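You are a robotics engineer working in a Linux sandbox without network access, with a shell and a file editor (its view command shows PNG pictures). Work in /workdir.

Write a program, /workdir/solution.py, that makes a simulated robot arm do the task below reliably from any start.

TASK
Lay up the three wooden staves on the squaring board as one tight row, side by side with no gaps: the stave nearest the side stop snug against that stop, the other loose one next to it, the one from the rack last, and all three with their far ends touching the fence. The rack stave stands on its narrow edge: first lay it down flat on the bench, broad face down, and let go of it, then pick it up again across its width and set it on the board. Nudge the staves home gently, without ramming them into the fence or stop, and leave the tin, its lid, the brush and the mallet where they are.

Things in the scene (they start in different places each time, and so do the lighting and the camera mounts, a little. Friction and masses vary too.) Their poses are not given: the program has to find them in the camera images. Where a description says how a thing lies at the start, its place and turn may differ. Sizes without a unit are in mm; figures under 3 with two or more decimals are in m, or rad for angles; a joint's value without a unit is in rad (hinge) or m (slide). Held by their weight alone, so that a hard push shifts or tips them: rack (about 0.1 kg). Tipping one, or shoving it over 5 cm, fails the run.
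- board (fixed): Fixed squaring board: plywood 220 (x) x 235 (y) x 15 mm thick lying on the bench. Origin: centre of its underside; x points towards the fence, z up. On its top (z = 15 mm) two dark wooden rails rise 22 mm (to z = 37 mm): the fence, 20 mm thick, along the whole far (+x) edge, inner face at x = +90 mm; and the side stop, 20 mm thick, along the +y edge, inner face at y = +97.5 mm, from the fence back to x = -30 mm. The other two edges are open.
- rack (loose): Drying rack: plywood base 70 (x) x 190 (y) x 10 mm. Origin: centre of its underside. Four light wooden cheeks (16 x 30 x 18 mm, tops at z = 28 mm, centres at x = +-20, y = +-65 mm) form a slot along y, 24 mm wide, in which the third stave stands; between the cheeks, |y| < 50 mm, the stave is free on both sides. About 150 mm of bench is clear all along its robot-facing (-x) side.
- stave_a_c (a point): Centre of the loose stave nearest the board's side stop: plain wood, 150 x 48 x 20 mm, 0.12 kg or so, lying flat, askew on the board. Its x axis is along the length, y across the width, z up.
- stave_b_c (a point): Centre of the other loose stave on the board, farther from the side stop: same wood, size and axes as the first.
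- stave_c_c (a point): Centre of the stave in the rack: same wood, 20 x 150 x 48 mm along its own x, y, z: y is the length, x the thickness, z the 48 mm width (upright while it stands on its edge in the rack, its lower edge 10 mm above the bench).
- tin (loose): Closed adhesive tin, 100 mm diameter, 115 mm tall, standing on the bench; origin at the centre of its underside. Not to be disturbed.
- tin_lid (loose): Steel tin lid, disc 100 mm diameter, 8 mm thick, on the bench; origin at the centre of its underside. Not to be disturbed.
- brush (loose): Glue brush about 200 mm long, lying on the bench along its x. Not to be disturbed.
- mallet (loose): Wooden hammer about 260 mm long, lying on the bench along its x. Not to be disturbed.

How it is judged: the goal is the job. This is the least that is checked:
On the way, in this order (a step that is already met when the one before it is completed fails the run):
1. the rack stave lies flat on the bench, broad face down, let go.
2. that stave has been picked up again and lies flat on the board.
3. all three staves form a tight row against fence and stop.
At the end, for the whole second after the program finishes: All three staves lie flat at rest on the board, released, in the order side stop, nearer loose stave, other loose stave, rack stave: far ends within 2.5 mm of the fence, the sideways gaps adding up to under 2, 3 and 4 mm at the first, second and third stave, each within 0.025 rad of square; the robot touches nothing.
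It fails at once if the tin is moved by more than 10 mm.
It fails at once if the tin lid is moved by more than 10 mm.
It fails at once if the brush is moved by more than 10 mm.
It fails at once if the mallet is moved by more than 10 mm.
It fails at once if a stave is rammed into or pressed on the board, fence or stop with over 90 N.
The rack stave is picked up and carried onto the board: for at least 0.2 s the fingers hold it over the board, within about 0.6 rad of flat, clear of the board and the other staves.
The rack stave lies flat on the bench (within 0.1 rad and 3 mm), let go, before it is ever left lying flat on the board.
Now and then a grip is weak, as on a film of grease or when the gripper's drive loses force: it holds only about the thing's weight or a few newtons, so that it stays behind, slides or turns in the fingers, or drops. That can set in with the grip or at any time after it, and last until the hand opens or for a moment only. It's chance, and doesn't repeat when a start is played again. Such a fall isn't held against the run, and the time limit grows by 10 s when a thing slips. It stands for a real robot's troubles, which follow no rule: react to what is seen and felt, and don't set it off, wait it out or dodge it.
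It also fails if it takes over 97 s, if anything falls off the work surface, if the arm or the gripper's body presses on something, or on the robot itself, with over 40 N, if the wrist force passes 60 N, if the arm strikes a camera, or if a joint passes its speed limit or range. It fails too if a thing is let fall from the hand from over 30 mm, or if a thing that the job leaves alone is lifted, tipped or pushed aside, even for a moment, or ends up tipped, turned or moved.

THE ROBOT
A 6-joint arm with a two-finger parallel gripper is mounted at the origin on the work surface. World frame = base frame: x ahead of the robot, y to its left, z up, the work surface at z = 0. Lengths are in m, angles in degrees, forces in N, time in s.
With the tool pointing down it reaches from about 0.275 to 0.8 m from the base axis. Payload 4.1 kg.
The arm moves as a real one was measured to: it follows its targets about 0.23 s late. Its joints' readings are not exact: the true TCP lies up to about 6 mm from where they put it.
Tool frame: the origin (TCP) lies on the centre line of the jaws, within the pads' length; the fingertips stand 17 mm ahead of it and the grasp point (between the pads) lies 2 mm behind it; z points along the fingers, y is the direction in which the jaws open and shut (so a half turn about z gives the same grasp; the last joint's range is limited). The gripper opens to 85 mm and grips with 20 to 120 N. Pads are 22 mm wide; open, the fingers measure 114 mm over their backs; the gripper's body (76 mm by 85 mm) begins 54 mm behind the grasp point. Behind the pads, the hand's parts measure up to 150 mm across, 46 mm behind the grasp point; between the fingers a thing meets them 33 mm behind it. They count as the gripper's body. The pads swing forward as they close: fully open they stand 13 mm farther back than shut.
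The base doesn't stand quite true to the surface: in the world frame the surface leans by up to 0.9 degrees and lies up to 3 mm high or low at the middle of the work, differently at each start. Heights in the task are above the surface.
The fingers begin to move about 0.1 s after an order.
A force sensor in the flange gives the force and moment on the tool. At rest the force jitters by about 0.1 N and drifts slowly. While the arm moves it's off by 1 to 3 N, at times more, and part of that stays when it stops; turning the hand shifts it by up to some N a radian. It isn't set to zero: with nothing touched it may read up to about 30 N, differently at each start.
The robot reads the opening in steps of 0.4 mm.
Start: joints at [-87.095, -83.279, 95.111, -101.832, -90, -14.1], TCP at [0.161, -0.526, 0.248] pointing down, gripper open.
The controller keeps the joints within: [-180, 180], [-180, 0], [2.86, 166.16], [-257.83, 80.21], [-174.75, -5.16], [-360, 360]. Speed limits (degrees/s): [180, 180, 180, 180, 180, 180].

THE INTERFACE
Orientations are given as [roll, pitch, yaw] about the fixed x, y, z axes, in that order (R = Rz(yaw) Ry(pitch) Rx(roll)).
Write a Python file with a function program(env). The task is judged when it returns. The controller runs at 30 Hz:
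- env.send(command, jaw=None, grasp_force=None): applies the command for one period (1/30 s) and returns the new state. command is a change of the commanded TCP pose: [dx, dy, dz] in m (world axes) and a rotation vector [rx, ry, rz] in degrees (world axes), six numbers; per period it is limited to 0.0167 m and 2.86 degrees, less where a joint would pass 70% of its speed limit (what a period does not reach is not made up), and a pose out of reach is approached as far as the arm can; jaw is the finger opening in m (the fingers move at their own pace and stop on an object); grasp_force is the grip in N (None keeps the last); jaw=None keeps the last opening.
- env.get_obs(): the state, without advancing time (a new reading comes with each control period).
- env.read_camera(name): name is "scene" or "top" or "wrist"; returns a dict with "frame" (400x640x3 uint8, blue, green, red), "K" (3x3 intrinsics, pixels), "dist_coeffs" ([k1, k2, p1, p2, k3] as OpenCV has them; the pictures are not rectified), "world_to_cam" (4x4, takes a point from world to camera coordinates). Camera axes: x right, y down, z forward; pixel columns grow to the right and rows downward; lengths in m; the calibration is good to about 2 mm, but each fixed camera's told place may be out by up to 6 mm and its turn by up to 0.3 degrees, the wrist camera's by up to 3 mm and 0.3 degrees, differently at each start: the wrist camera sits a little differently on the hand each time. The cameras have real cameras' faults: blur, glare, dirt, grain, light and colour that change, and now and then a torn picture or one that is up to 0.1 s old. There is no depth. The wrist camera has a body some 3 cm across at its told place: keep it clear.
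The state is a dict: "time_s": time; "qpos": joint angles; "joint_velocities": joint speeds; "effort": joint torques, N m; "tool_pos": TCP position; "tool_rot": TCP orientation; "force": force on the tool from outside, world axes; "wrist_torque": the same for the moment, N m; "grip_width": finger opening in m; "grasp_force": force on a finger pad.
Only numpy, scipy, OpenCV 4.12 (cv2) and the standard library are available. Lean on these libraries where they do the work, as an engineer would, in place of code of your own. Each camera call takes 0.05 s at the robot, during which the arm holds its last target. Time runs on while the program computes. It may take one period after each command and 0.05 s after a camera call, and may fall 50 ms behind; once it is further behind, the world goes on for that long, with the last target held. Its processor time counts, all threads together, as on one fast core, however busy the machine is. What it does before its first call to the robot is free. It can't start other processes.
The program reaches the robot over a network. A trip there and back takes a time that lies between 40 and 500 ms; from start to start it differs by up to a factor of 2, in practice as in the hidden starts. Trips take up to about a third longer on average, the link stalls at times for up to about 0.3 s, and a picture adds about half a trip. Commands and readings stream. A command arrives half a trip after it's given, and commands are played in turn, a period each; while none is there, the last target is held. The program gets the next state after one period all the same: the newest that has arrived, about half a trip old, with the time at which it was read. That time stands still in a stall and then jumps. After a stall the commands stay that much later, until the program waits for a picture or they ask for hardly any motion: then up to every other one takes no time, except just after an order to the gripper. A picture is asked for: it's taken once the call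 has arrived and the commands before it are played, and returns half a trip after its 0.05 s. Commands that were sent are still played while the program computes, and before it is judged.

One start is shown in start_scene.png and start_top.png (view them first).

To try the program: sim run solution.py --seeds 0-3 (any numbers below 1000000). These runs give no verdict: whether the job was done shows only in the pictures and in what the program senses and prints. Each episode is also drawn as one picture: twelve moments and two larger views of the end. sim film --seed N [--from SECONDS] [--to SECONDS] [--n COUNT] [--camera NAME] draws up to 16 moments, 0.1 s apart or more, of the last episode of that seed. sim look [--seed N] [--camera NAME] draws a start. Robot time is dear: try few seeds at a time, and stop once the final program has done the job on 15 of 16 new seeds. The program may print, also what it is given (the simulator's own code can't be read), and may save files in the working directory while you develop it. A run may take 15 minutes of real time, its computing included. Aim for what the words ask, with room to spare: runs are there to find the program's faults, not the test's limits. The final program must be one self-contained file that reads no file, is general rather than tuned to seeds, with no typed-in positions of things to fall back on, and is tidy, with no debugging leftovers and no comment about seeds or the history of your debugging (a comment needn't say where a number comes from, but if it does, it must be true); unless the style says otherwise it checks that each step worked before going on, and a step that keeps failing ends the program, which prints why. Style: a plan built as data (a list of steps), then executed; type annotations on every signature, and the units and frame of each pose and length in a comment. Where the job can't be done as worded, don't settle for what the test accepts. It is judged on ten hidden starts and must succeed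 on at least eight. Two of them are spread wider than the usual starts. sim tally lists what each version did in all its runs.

View /workdir/start_scene.png

View /workdir/start_top.png

```bash
cd /workdir; ls -la; sim --help; sim run --help; sim look --help; sim film --help; nproc; python3 -c "import cv2,scipy,numpy,sys;print(cv2.__version__,scipy.__version__,numpy.__version__,sys.version)"
```

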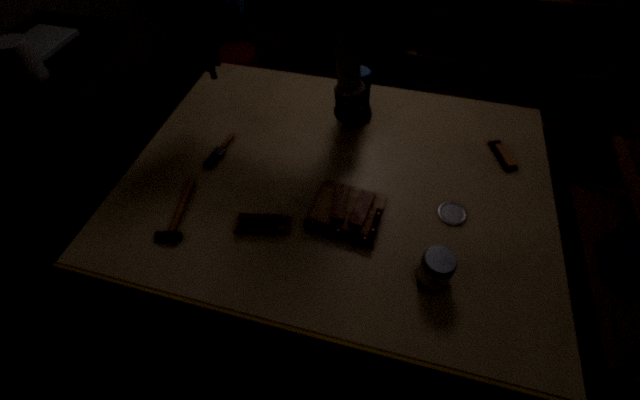

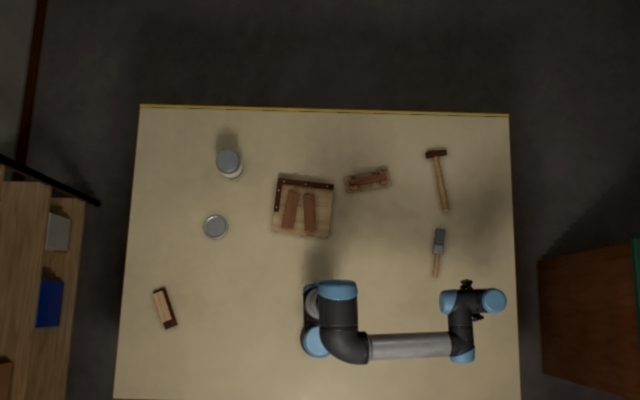

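```text
total 436
drwxr-xr-x  3 agent agent   4096 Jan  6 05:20 .
drwxr-xr-x 23 root  root    4096 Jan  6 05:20 ..
drwxr-xr-x  2 agent agent   4096 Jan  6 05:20 pics
-rw-r--r--  1 agent agent 198707 Jan  1  1970 start_scene.png
-rw-r--r--  1 agent agent 231375 Jan  1  1970 start_top.png
usage: sim [-h] {run,look,film,tally} ...

positional arguments:
  {run,look,film,tally}

options:
  -h, --help            show this help message and exit
usage: sim run [-h] [--seeds SEEDS] [--film] program

positional arguments:
  program

options:
  -h, --help     show this help message and exit
  --seeds SEEDS
  --film
usage: sim look [-h] [--seed SEED] [--camera CAMERA]

options:
  -h, --help       show this help message and exit
  --seed SEED
  --camera CAMERA
usage: sim film [-h] [--seed SEED] [--from START] [--to STOP] [--n N]
                [--camera CAMERA]

options:
  -h, --help       show this help message and exit
  --seed SEED
  --from START
  --to STOP
  --n N
  --camera CAMERA
4
4.12.0 1.16.1 2.3.5 3.13.15 (main, Aug  5 2026, 12:25:43) [GCC 15.3.0]
```

```bash
cd /workdir; for s in 0 1 2 3 4 5; do sim look --seed $s --camera top; done; sim look --seed 0 --camera wrist; sim look --seed 0; ls pics; sim tally
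```

```text
picture: /workdir/pics/look_1.png
picture: /workdir/pics/look_2.png
picture: /workdir/pics/look_3.png
picture: /workdir/pics/look_4.png
picture: /workdir/pics/look_5.png
picture: /workdir/pics/look_6.png
picture: /workdir/pics/look_7.png
picture: /workdir/pics/look_8.png
look_1.png
look_2.png
look_3.png
look_4.png
look_5.png
look_6.png
look_7.png
look_8.png
no runs yet
```

```bash
cd /workdir; python3 -c "
import cv2,numpy as np
im=[cv2.imread(f'pics/look_{i}.png') for i in range(1,9)]
print([i.shape for i in im])
im=[cv2.resize(i,(640,400)) for i in im]
cv2.imwrite('m.png',np.vstack([np.hstack(im[i:i+2]) for i in range(0,8,2)]))"
```

View /workdir/m.png

```text
[(400, 640, 3), (400, 640, 3), (400, 640, 3), (400, 640, 3), (400, 640, 3), (400, 640, 3), (400, 640, 3), (400, 640, 3)]
```

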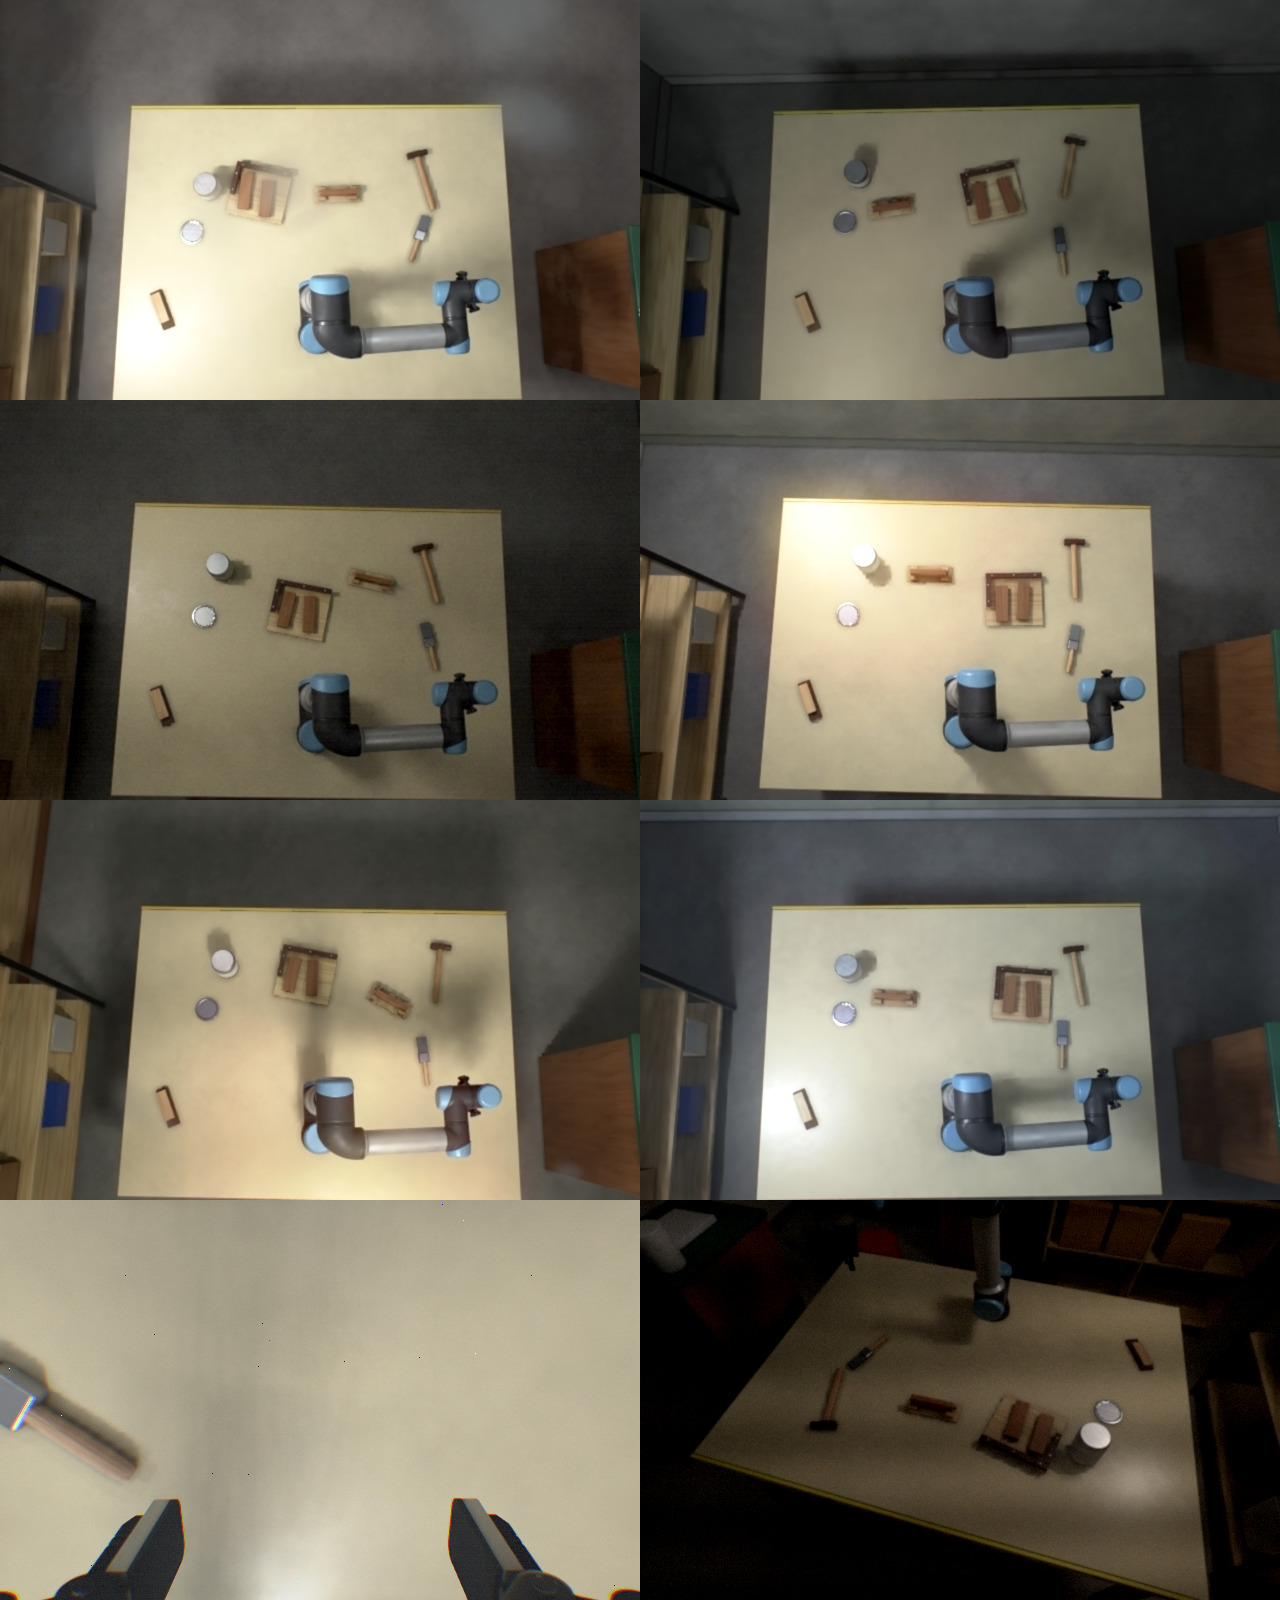

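```bash
cd /workdir; mkdir -p data dev; cat > dev/probe.py <<'E'
import numpy as np, pickle, time, os
from scipy.spatial.transform import Rotation as Ro
def program(env):
    tag=str(len([f for f in os.listdir('/workdir/data') if f.startswith('probe')]))+'_'+str(int(time.time()*1000)%100000)
    log=[];pics=[]
    o=env.get_obs(); print({k:np.round(v,4) for k,v in o.items()})
    S={'p':np.array(o['tool_pos'],float),'R':Ro.from_euler('xyz',o['tool_rot'],degrees=True),'o':o}
    def send(p,R,**k):
        o=env.send(list(p-S['p'])+list((R*S['R'].inv()).as_rotvec(degrees=True)),**k)
        S.update(p=p,R=R,o=o); log.append((p.copy(),R.as_quat(),o)); return o
    def move(p,R,T,**k):
        p=np.array(p,float);p0=S['p'];R0=S['R'];rv=(R*R0.inv()).as_rotvec();n=int(T*30)
        for i in range(1,n+1):
            s=i/n;s=s*s*(3-2*s); send(p0+(p-p0)*s,Ro.from_rotvec(rv*s)*R0,**k)
    def hold(T,**k):
        for i in range(int(T*30)): send(S['p'],S['R'],**k)
    def pic(n):
        t=env.get_obs()['time_s'];c=env.read_camera(n); pics.append((n,c,env.get_obs(),len(log))); print(n,t,env.get_obs()['time_s'])
    for n in('top','scene','wrist'): pic(n)
    for n,c,_,_ in pics: print(n,np.round(c['K'],1).tolist(),np.round(c['dist_coeffs'],3),np.round(np.linalg.inv(c['world_to_cam']),3).tolist())
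    R0=S['R']
    Rd=lambda a:Ro.from_euler('z',a,degrees=True)*R0
    move([.42,-.2,.25],Rd(17),2.0);hold(.6);pic('wrist')
    move([.42,0,.25],Rd(17),1.0);hold(.6);pic('wrist')
    move([.42,.2,.25],Rd(17),1.0);hold(.6,jaw=0.0);pic('wrist');pic('top')
    move([.28,.12,.2],Rd(17),1.0);move([.28,.12,.035],Rd(17),1.3);hold(1);pic('wrist')
    f0=np.array(S['o']['force'])
    for i in range(300):
        o=send(S['p']-[0,0,.004/30],S['R'])
        if o['force'][2]-f0[2]>4: break
    hold(1.0); print(S['p'],S['o']['tool_pos'],np.array(S['o']['force'])-f0)
    move(S['p']+[0,0,.03],S['R'],.5);hold(.6)
    pickle.dump((log,pics),open(f'/workdir/data/probe{tag}.pkl','wb'))
E
time sim run dev/probe.py --seeds 0-1
```

```text
seed 0: stopped at 14.19 s: the force at the wrist passed 60 N (14.19 s)
  peaks (forces smoothed over 0.04 s; joint_speed as a share of its limit): {'wrist_N': 61.13, 'joint_speed': 0.22}
  printed:
    {'time_s': np.float64(0.0), 'qpos': array([ -87.096 ,  -83.2801,   95.1128, -101.8316,  -90.0002,  -14.103 ]), 'joint_velocities': array([ 0.0186, -0.0315, -0.0734, -0.0298, -0.103 ,  0.0013]), 'effort': array([-1.19800e-01, -2.78171e+01, -2.26773e+01, -2.52720e+00,
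            2.60000e-03,  5.50000e-03]), 'tool_pos': array([ 0.1609, -0.5259,  0.2483]), 'tool_rot': array([-1.799999e+02,  1.200000e-03, -7.299300e+01]), 'force': array([ 3.248 ,  5.9309, -9.9144]), 'wrist_torque': array([ 0.1974, -0.0149,  0.0566]), 'grasp_force': np.float64(0.0), 'grip_width': np.float64(0.0853)}
    top 0.0 0.1417
    scene 0.1417 0.375
    wrist 0.375 0.5583
    top [[535.5, 0.0, 319.5], [0.0, 535.5, 199.5], [0.0, 0.0, 1.0]] [0. 0. 0. 0. 0.] [[-0.007, -0.983, 0.185, 0.137], [-1.0, 0.009, 0.007, -0.026], [-0.008, -0.185, -0.983, 2.203], [0.0, 0.0, 0.0, 1.0]]
    scene [[358.2, 0.0, 320.3], [0.0, 358.0, 199.8], [0.0, 0.0, 1.0]] [-0.028  0.018  0.     0.     0.   ] [[-0.268, 0.787, -0.555, 1.217], [0.963, 0.228, -0.142, 0.182], [0.015, -0.573, -0.82, 1.071], [0.0, 0.0, 0.0, 1.0]]
    wrist [[461.4, 0.0, 320.7], [0.0, 461.4, 205.1], [0.0, 0.0, 1.0]] [ 0.005 -0.047 -0.    -0.     0.032] [[-0.956, -0.278, -0.091, 0.182], [-0.292, 0.908, 0.299, -0.603], [-0.0, 0.313, -0.95, 0.374], [0.0, 0.0, 0.0, 1.0]]
    wrist 3.1583 3.3583
    wrist 4.9583 5.1417
    wrist 6.7583 6.9667
    top 6.9667 7.15
    wrist 10.4417 10.65
seed 1: stopped at 14.32 s: the force at the wrist passed 60 N (14.32 s)
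  peaks (forces smoothed over 0.04 s; joint_speed as a share of its limit): {'wrist_N': 61.11, 'joint_speed': 0.22}
  printed:
    {'time_s': np.float64(0.0), 'qpos': array([ -87.0953,  -83.2787,   95.1115, -101.8322,  -90.0002,  -14.1003]), 'joint_velocities': array([-0.0138,  0.0253, -0.0704, -0.0028,  0.0989,  0.0388]), 'effort': array([ 3.79500e-01, -2.81654e+01, -2.26165e+01, -2.51050e+00,
            3.84000e-02,  1.29000e-02]), 'tool_pos': array([ 0.1609, -0.5259,  0.2483]), 'tool_rot': array([ 1.799999e+02,  5.000000e-04, -7.299510e+01]), 'force': array([ 0.7971, -5.8763, -2.5626]), 'wrist_torque': array([0.02  , 0.0015, 0.0162]), 'grasp_force': np.float64(0.0), 'grip_width': np.float64(0.0853)}
    top 0.0 0.1333
    scene 0.1333 0.325
    wrist 0.325 0.5083
    top [[535.5, 0.0, 319.5], [0.0, 535.5, 199.5], [0.0, 0.0, 1.0]] [0. 0. 0. 0. 0.] [[-0.02, -0.984, 0.176, 0.145], [-1.0, 0.021, 0.001, 0.004], [-0.004, -0.176, -0.984, 2.227], [0.0, 0.0, 0.0, 1.0]]
    scene [[358.2, 0.0, 320.3], [0.0, 358.0, 199.8], [0.0, 0.0, 1.0]] [-0.028  0.018  0.     0.     0.   ] [[-0.228, 0.783, -0.579, 1.233], [0.974, 0.188, -0.13, 0.168], [0.007, -0.593, -0.805, 1.021], [0.0, 0.0, 0.0, 1.0]]
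    wrist [[461.4, 0.0, 320.7], [0.0, 461.4, 205.1], [0.0, 0.0, 1.0]] [ 0.005 -0.047 -0.    -0.     0.032] [[-0.956, -0.278, -0.091, 0.182], [-0.292, 0.908, 0.299, -0.603], [-0.0, 0.313, -0.95, 0.374], [0.0, 0.0, 0.0, 1.0]]
    wrist 3.0833 3.3083
    wrist 4.9167 5.1
    wrist 6.7083 6.8917
    top 6.8917 7.0833
    wrist 10.3667 10.5917
seed 0 drawn, picture: /workdir/pics/film_2_0.png
seed 1 drawn, picture: /workdir/pics/film_2_1.png
2 run

real	0m13.274s
user	0m0.023s
sys	0m0.010s
```

```bash
cd /workdir; python3 - <<'E'
s=open('dev/probe.py').read()
a=s.index("    f0=np.array")
s=s[:a]+'''    save=lambda:pickle.dump((log,pics),open(f'/workdir/data/probe{tag}.pkl','wb'))
    save()
    if len(os.listdir('/workdir/data'))>1: return
    move([.28,.12,.027],Rd(17),.5);hold(.5)
    f0=np.array(S['o']['force'])
    for i in range(450):
        o=send(S['p']-[0,0,.001/30],S['R'])
        if o['force'][2]-f0[2]>2: break
    hold(1.0); print(S['p'],S['o']['tool_pos'],np.array(S['o']['force'])-f0)
    move(S['p']+[0,0,.03],S['R'],.5);hold(.6,jaw=.085);hold(.5,jaw=.04)
    save()
'''
s=s.replace("print({k:np.round(v,4) for k,v in o.items()})","").replace("; print(n,t,env.get_obs()['time_s'])","").replace("for n,c,_,_ in pics: print","for n,c,_,_ in []: print")
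open('dev/probe.py','w').write(s)
E
sim run dev/probe.py --seeds 0; sim run dev/probe.py --seeds 1-4; ls data
```

View /workdir/pics/film_2_0.png

```text
seed 0: ran (19.92 s)
  peaks (forces smoothed over 0.04 s; joint_speed as a share of its limit): {'wrist_N': 22.66, 'joint_speed': 0.22}
  printed:
    [0.28   0.12   0.0228] [0.2801338  0.12001366 0.02306258] [-9.05195575  0.15980299 20.33459503]
seed 0 drawn, picture: /workdir/pics/film_3_0.png
1 run
seed 1: ran (11.93 s)
  peaks (forces smoothed over 0.04 s; joint_speed as a share of its limit): {'wrist_N': 0.93, 'joint_speed': 0.22}
seed 2: ran (12.2 s)
  peaks (forces smoothed over 0.04 s; joint_speed as a share of its limit): {'wrist_N': 0.93, 'joint_speed': 0.22}
seed 3: ran (11.81 s)
  peaks (forces smoothed over 0.04 s; joint_speed as a share of its limit): {'wrist_N': 0.93, 'joint_speed': 0.22}
seed 4: ran (12.17 s)
  peaks (forces smoothed over 0.04 s; joint_speed as a share of its limit): {'wrist_N': 1.19, 'joint_speed': 0.22}
seed 1 drawn, picture: /workdir/pics/film_7_1.png
seed 2 drawn, picture: /workdir/pics/film_7_2.png
seed 3 drawn, picture: /workdir/pics/film_7_3.png
seed 4 drawn, picture: /workdir/pics/film_7_4.png
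4 run
probe0_96871.pkl
probe1_10852.pkl
probe1_10880.pkl
probe1_10892.pkl
probe1_10937.pkl
```

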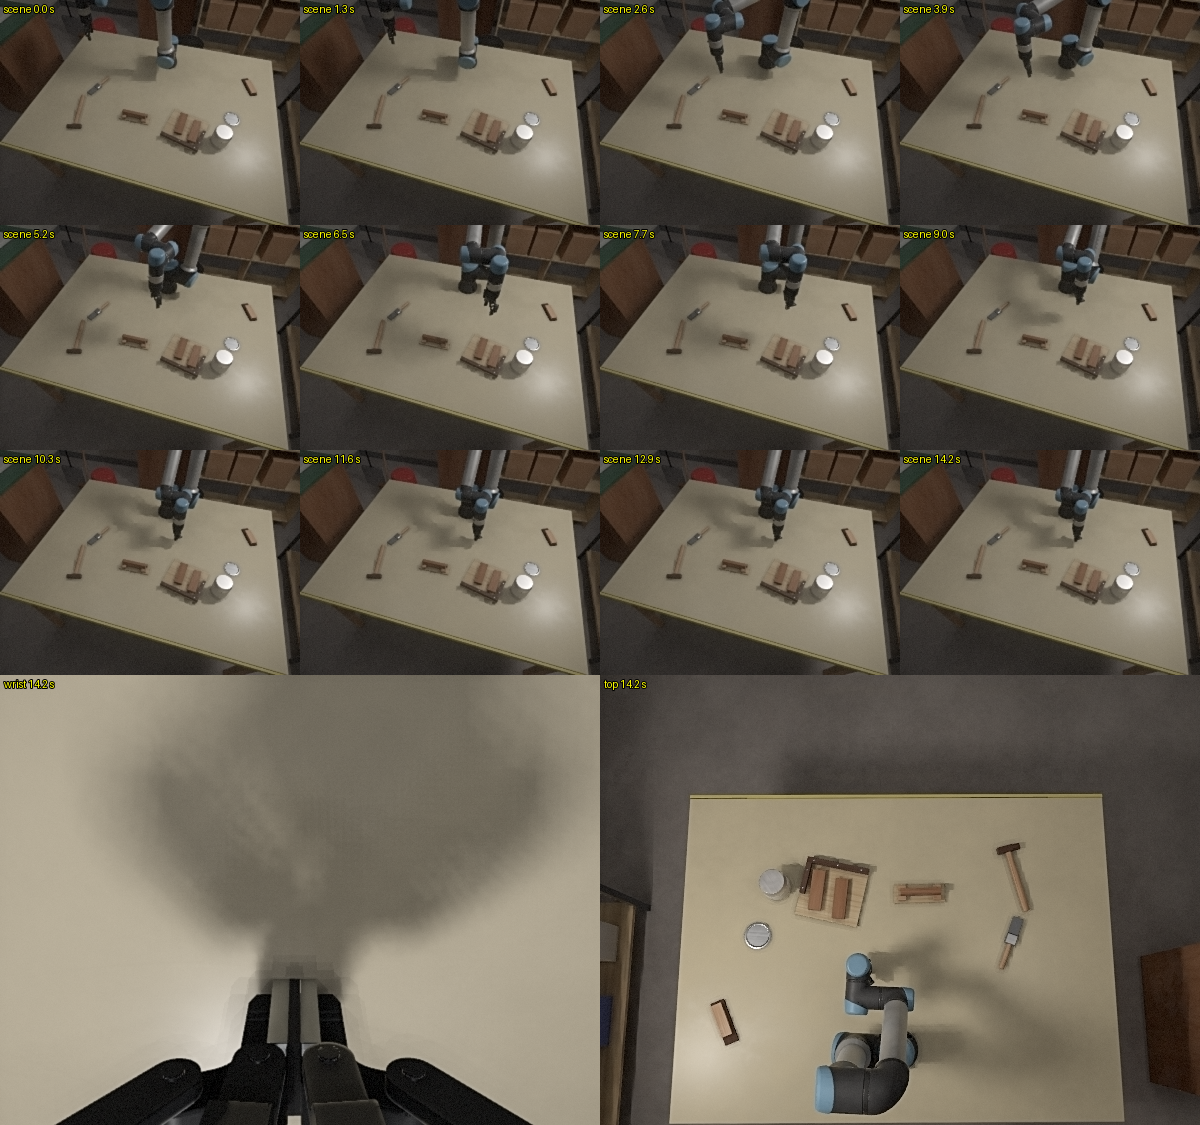

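```bash
cd /workdir; cat > dev/an.py <<'E'
import pickle,glob,numpy as np,cv2
from scipy.spatial.transform import Rotation as Ro
np.set_printoptions(precision=4,suppress=True,linewidth=160)
fs=sorted(glob.glob('data/probe*'));rows=[]
for f in fs:
    log,pics=pickle.load(open(f,'rb'))
    w=[p for p in pics if p[0]=='wrist']
    rows.append(np.hstack([p[1]['frame'] for p in w[1:4]]))
    for p in w[1:3]:
        o=p[2];T=np.eye(4);T[:3,:3]=Ro.from_euler('xyz',o['tool_rot'],degrees=True).as_matrix();T[:3,3]=o['tool_pos']
        X=np.linalg.inv(T)@np.linalg.inv(p[1]['world_to_cam'])
    print(X[:3].round(4).tolist(), o['tool_rot'])
cv2.imwrite('m.png',np.vstack(rows))
log,pics=pickle.load(open(fs[0],'rb'))
for i,(p,q,o) in enumerate(log):
    if (i<110 and i%4==0) or (i>len(log)-135 and i%2==0): print(i,round(o['time_s'],3),p,o['tool_pos'],o['force'].round(1),o['grip_width'],round(o['grasp_force'],1))
E
python3 dev/an.py
```

View /workdir/m.png

```text
[[-0.0003, -0.9499, -0.3126, 0.08], [1.0, -0.0002, -0.0003, 0.0023], [0.0002, -0.3126, 0.9499, -0.1259]] [-179.9981   -0.0006  -55.9954]
[[-0.0003, -0.9499, -0.3125, 0.08], [1.0, -0.0002, -0.0004, 0.0023], [0.0003, -0.3125, 0.9499, -0.1259]] [179.9987   0.0013 -55.992 ]
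[[-0.0003, -0.9499, -0.3126, 0.08], [1.0, -0.0002, -0.0003, 0.0023], [0.0003, -0.3126, 0.9499, -0.1259]] [179.9993  -0.0017 -55.9947]
[[-0.0003, -0.9499, -0.3125, 0.08], [1.0, -0.0002, -0.0003, 0.0023], [0.0003, -0.3125, 0.9499, -0.1259]] [179.9995   0.0003 -55.9933]
[[-0.0002, -0.9499, -0.3125, 0.0804], [1.0, -0.0001, -0.0003, 0.0026], [0.0003, -0.3125, 0.9499, -0.1259]] [180.      -0.0003 -55.9906]
0 0.583 [ 0.1611 -0.5257  0.2483] [ 0.1608 -0.5259  0.2483] [  3.2   6.  -10.1] 0.08532000000000001 0.0
4 0.708 [ 0.1659 -0.5195  0.2483] [ 0.1608 -0.5259  0.2483] [ 3.1  5.8 -9.9] 0.08532000000000001 0.0
8 0.85 [ 0.1766 -0.5061  0.2484] [ 0.1615 -0.5251  0.2483] [ 3.2  5.5 -9.6] 0.08532000000000001 0.0
12 0.975 [ 0.1921 -0.4867  0.2485] [ 0.164  -0.522   0.2483] [  2.3   5.4 -10.3] 0.08532000000000001 0.0
16 1.125 [ 0.2115 -0.4623  0.2486] [ 0.172  -0.512   0.2484] [  2.4   5.9 -10. ] 0.08532000000000001 0.0
20 1.25 [ 0.2339 -0.4341  0.2488] [ 0.1836 -0.4978  0.2485] [ 2.   5.4 -9.8] 0.08532000000000001 0.0
24 1.367 [ 0.2583 -0.4033  0.2489] [ 0.198  -0.4801  0.2487] [  2.    7.4 -10.8] 0.08532000000000001 0.0
28 1.5 [ 0.2839 -0.3711  0.2491] [ 0.2179 -0.4556  0.2489] [  2.3   6.9 -10.1] 0.08532000000000001 0.0
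32 1.658 [ 0.3098 -0.3386  0.2493] [ 0.2451 -0.422   0.2491] [ 2.1  6.  -9.5] 0.08532000000000001 0.0
36 1.792 [ 0.335  -0.307   0.2494] [ 0.2699 -0.3913  0.2492] [  0.5   6.4 -10.7] 0.08532000000000001 0.0
40 1.925 [ 0.3585 -0.2773  0.2496] [ 0.2954 -0.3596  0.2494] [  2.6   6.5 -10.1] 0.08532000000000001 0.0
44 2.042 [ 0.3795 -0.2509  0.2497] [ 0.3175 -0.3318  0.2494] [  2.1   6.4 -10.4] 0.08532000000000001 0.0
48 2.192 [ 0.3971 -0.2288  0.2498] [ 0.3447 -0.2976  0.2496] [  0.1   6.2 -10.2] 0.08532000000000001 0.0
52 2.325 [ 0.4102 -0.2123  0.2499] [ 0.3666 -0.2695  0.2497] [ 0.7  7.1 -9.7] 0.08532000000000001 0.0
56 2.458 [ 0.4181 -0.2024  0.25  ] [ 0.3857 -0.2451  0.2498] [  0.2   6.4 -10.6] 0.08532000000000001 0.0
60 2.592 [ 0.42 -0.2   0.25] [ 0.401  -0.2253  0.2499] [ -0.5   6.3 -10.1] 0.08532000000000001 0.0
64 2.725 [ 0.42 -0.2   0.25] [ 0.4115 -0.2114  0.25  ] [  0.4   6.9 -11.1] 0.08532000000000001 0.0
68 2.842 [ 0.42 -0.2   0.25] [ 0.4165 -0.2048  0.25  ] [ -0.1   6.  -10.1] 0.08532000000000001 0.0
72 2.992 [ 0.42 -0.2   0.25] [ 0.419  -0.2014  0.25  ] [ -0.2   6.  -10.2] 0.08532000000000001 0.0
76 3.125 [ 0.42 -0.2   0.25] [ 0.4197 -0.2005  0.25  ] [  0.2   6.2 -10.5] 0.08532000000000001 0.0
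80 3.458 [ 0.42   -0.1944  0.25  ] [ 0.42   -0.2001  0.25  ] [ -0.2   6.  -10. ] 0.08532000000000001 0.0
84 3.592 [ 0.42   -0.1724  0.25  ] [ 0.42   -0.1996  0.25  ] [ -0.3   5.8 -10.2] 0.08532000000000001 0.0
88 3.717 [ 0.42   -0.1391  0.25  ] [ 0.42   -0.1941  0.2499] [ -0.5   4.9 -10.4] 0.08532000000000001 0.0
92 3.858 [ 0.42 -0.1   0.25] [ 0.4203 -0.1768  0.25  ] [ -0.1   5.  -10.1] 0.08532000000000001 0.0
96 3.992 [ 0.42   -0.0609  0.25  ] [ 0.4208 -0.1494  0.25  ] [-0.6  6.3 -9.3] 0.08532000000000001 0.0
100 4.1 [ 0.42   -0.0276  0.25  ] [ 0.4212 -0.1219  0.2501] [  0.2   4.9 -10.1] 0.08532000000000001 0.0
104 4.25 [ 0.42   -0.0056  0.25  ] [ 0.4215 -0.0815  0.2501] [ 0.2  5.1 -9.3] 0.08532000000000001 0.0
108 4.392 [0.42 0.   0.25] [ 0.4214 -0.0457  0.2502] [ -0.9   7.3 -10.3] 0.08532000000000001 0.0
374 14.042 [0.28   0.12   0.0246] [0.28   0.12   0.0249] [-0.4  6.5 -9.7] 0.0 0.0
376 14.117 [0.28   0.12   0.0245] [0.28   0.12   0.0249] [-0.2  6.1 -9.6] 0.0 0.0
378 14.175 [0.28   0.12   0.0245] [0.28   0.12   0.0248] [-0.4  6.5 -9.7] 0.0 0.0
380 14.233 [0.28   0.12   0.0244] [0.28   0.12   0.0248] [-0.4  6.3 -9.6] 0.0 0.0
382 14.317 [0.28   0.12   0.0243] [0.28   0.12   0.0247] [-0.5  6.4 -9.6] 0.0 0.0
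384 14.383 [0.28   0.12   0.0243] [0.28   0.12   0.0246] [-0.4  6.2 -9.9] 0.0 0.0
386 14.45 [0.28   0.12   0.0242] [0.28   0.12   0.0245] [-0.5  6.2 -9.7] 0.0 0.0
388 14.517 [0.28   0.12   0.0241] [0.28   0.12   0.0245] [-0.5  6.3 -9.7] 0.0 0.0
390 14.575 [0.28   0.12   0.0241] [0.28   0.12   0.0244] [-0.4  6.1 -9.6] 0.0 0.0
392 14.633 [0.28  0.12  0.024] [0.28   0.12   0.0244] [-0.4  5.9 -9.9] 0.0 0.0
394 14.7 [0.28   0.12   0.0239] [0.28   0.12   0.0243] [-0.3  6.1 -9.7] 0.0 0.0
396 14.783 [0.28   0.12   0.0239] [0.28   0.12   0.0242] [-0.4  6.2 -9.8] 0.0 0.0
398 14.842 [0.28   0.12   0.0238] [0.28   0.12   0.0242] [-0.4  6.  -9.9] 0.0 0.0
400 14.917 [0.28   0.12   0.0237] [0.28   0.12   0.0241] [-0.2  6.  -9.9] 0.0 0.0
402 14.983 [0.28   0.12   0.0237] [0.28  0.12  0.024] [-0.4  6.2 -9.9] 0.0 0.0
404 15.042 [0.28   0.12   0.0236] [0.28  0.12  0.024] [ -0.5   6.1 -10. ] 0.0 0.0
406 15.1 [0.28   0.12   0.0235] [0.28   0.12   0.0239] [-0.2  6.3 -9.7] 0.0 0.0
408 15.183 [0.28   0.12   0.0235] [0.28   0.12   0.0238] [-0.5  6.2 -9.7] 0.0 0.0
410 15.25 [0.28   0.12   0.0234] [0.28   0.12   0.0237] [-0.4  6.2 -9.6] 0.0 0.0
412 15.292 [0.28   0.12   0.0233] [0.28   0.12   0.0237] [-0.5  6.3 -9.8] 0.0 0.0
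414 15.375 [0.28   0.12   0.0233] [0.28   0.12   0.0236] [-0.3  6.  -9.8] 0.0 0.0
416 15.442 [0.28   0.12   0.0232] [0.28   0.12   0.0236] [-0.5  6.  -9.8] 0.0 0.0
418 15.517 [0.28   0.12   0.0231] [0.28   0.12   0.0235] [-0.7  5.8 -9.8] 0.0 0.0
420 15.583 [0.28   0.12   0.0231] [0.28   0.12   0.0234] [-0.3  5.9 -9.9] 0.0 0.0
422 15.65 [0.28  0.12  0.023] [0.28   0.12   0.0233] [-0.1  5.7 -9.9] 0.0 0.0
424 15.717 [0.28   0.12   0.0229] [0.28   0.12   0.0233] [-0.   6.1 -9.8] 0.0 0.0
426 15.783 [0.28   0.12   0.0229] [0.28   0.12   0.0232] [-0.2  6.2 -9.1] 0.0 0.4
428 15.85 [0.28   0.12   0.0228] [0.28   0.12   0.0232] [-1.5  6.3 -6.6] -0.0 1.6
430 15.917 [0.28   0.12   0.0228] [0.2801 0.12   0.0231] [-2.9  6.2 -3.6] -0.0 3.2
432 15.983 [0.28   0.12   0.0228] [0.2801 0.12   0.0231] [-4.6  6.5  0.3] -0.0 5.1
434 16.05 [0.28   0.12   0.0228] [0.2801 0.12   0.0231] [-6.7  6.3  4.4] 0.0 7.2
436 16.117 [0.28   0.12   0.0228] [0.2801 0.12   0.0231] [-7.8  6.4  7. ] 0.0 8.5
438 16.175 [0.28   0.12   0.0228] [0.2801 0.12   0.0231] [-8.6  6.3  8.5] 0.0 9.2
440 16.233 [0.28   0.12   0.0228] [0.2801 0.12   0.0231] [-8.9  6.4  9.3] 0.0 9.6
442 16.317 [0.28   0.12   0.0228] [0.2801 0.12   0.0231] [-9.4  6.4 10. ] 0.0 10.0
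444 16.383 [0.28   0.12   0.0228] [0.2801 0.12   0.0231] [-9.5  6.3 10.4] 0.0 10.1
446 16.4 [0.28   0.12   0.0228] [0.2801 0.12   0.023 ] [-9.6  6.2 10.3] 0.0 10.1
448 16.508 [0.28   0.12   0.0228] [0.2801 0.12   0.0231] [-9.7  6.3 10.5] 0.0 10.2
450 16.583 [0.28   0.12   0.0228] [0.2801 0.12   0.0231] [-9.6  6.3 10.8] 0.0 10.3
452 16.65 [0.28   0.12   0.0228] [0.2801 0.12   0.0231] [-9.7  6.3 10.8] 0.0 10.3
454 16.708 [0.28   0.12   0.0228] [0.2801 0.12   0.0231] [-9.5  6.4 10.8] 0.0 10.3
456 16.783 [0.28   0.12   0.0228] [0.2801 0.12   0.0231] [-9.7  6.2 10.8] 0.0 10.3
458 16.842 [0.28   0.12   0.0228] [0.2801 0.12   0.0231] [-9.5  6.3 10.7] 0.0 10.3
460 16.917 [0.28   0.12   0.0243] [0.2801 0.12   0.0231] [-9.7  6.3 10.8] 0.0 10.3
462 16.975 [0.28   0.12   0.0281] [0.2801 0.12   0.0231] [-9.7  6.3 10.8] 0.0 10.3
464 17.05 [0.28   0.12   0.0334] [0.2801 0.12   0.0231] [-7.9  6.2  6.7] 0.0 8.2
466 17.1 [0.28   0.12   0.0393] [0.28   0.12   0.0232] [-0.5  6.2 -9.9] -0.0 0.1
468 17.175 [0.28  0.12  0.045] [0.2799 0.12   0.0245] [ -0.4   6.3 -10.3] 0.0 0.0
470 17.25 [0.28   0.12   0.0497] [0.2799 0.12   0.0274] [ -0.6   6.  -10.5] 0.0 0.0
472 17.292 [0.28   0.12   0.0524] [0.28   0.12   0.0296] [ -0.4   6.1 -10.8] 0.0 0.0
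474 17.383 [0.28   0.12   0.0528] [0.2801 0.12   0.0357] [ -0.1   5.6 -11. ] 0.0 0.0
476 17.45 [0.28   0.12   0.0528] [0.2802 0.12   0.0404] [ -0.8   5.7 -10.8] 0.0 0.0
478 17.517 [0.28   0.12   0.0528] [0.2803 0.12   0.0446] [ -0.2   6.7 -11.1] 0.0 0.0
480 17.583 [0.28   0.12   0.0528] [0.2803 0.12   0.0478] [ -0.3   6.4 -10.7] 0.003555 0.0
482 17.65 [0.28   0.12   0.0528] [0.2802 0.12   0.0498] [ -0.4   6.2 -10.8] 0.013430000000000001 0.0
484 17.717 [0.28   0.12   0.0528] [0.2801 0.12   0.0511] [ -0.9   6.9 -10.3] 0.023305 0.0
486 17.775 [0.28   0.12   0.0528] [0.2801 0.12   0.0517] [ -0.5   6.7 -10.4] 0.031995 0.0
488 17.85 [0.28   0.12   0.0528] [0.2801 0.12   0.0522] [ -0.5   6.8 -10.6] 0.043055 0.0
490 17.9 [0.28   0.12   0.0528] [0.28   0.12   0.0524] [ -0.4   6.7 -10.4] 0.05056 0.0
492 17.975 [0.28   0.12   0.0528] [0.28   0.12   0.0526] [ -0.4   6.6 -10.2] 0.06162 0.0
494 18.042 [0.28   0.12   0.0528] [0.28   0.12   0.0527] [ -0.1   6.5 -10.3] 0.0711 0.0
496 18.108 [0.28   0.12   0.0528] [0.28   0.12   0.0528] [ -0.1   6.5 -10.3] 0.080185 0.0
498 18.175 [0.28   0.12   0.0528] [0.28   0.12   0.0528] [  0.2   6.5 -10.5] 0.083345 0.0
500 18.25 [0.28   0.12   0.0528] [0.28   0.12   0.0528] [ -0.2   6.3 -10.2] 0.073865 0.0
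502 18.308 [0.28   0.12   0.0528] [0.28   0.12   0.0528] [ -0.2   6.2 -10.1] 0.06557 0.0
504 18.375 [0.28   0.12   0.0528] [0.28   0.12   0.0528] [ -0.2   6.5 -10.3] 0.05609 0.0
506 18.375 [0.28   0.12   0.0528] [0.28   0.12   0.0528] [ -0.2   6.5 -10.3] 0.05609 0.0
```

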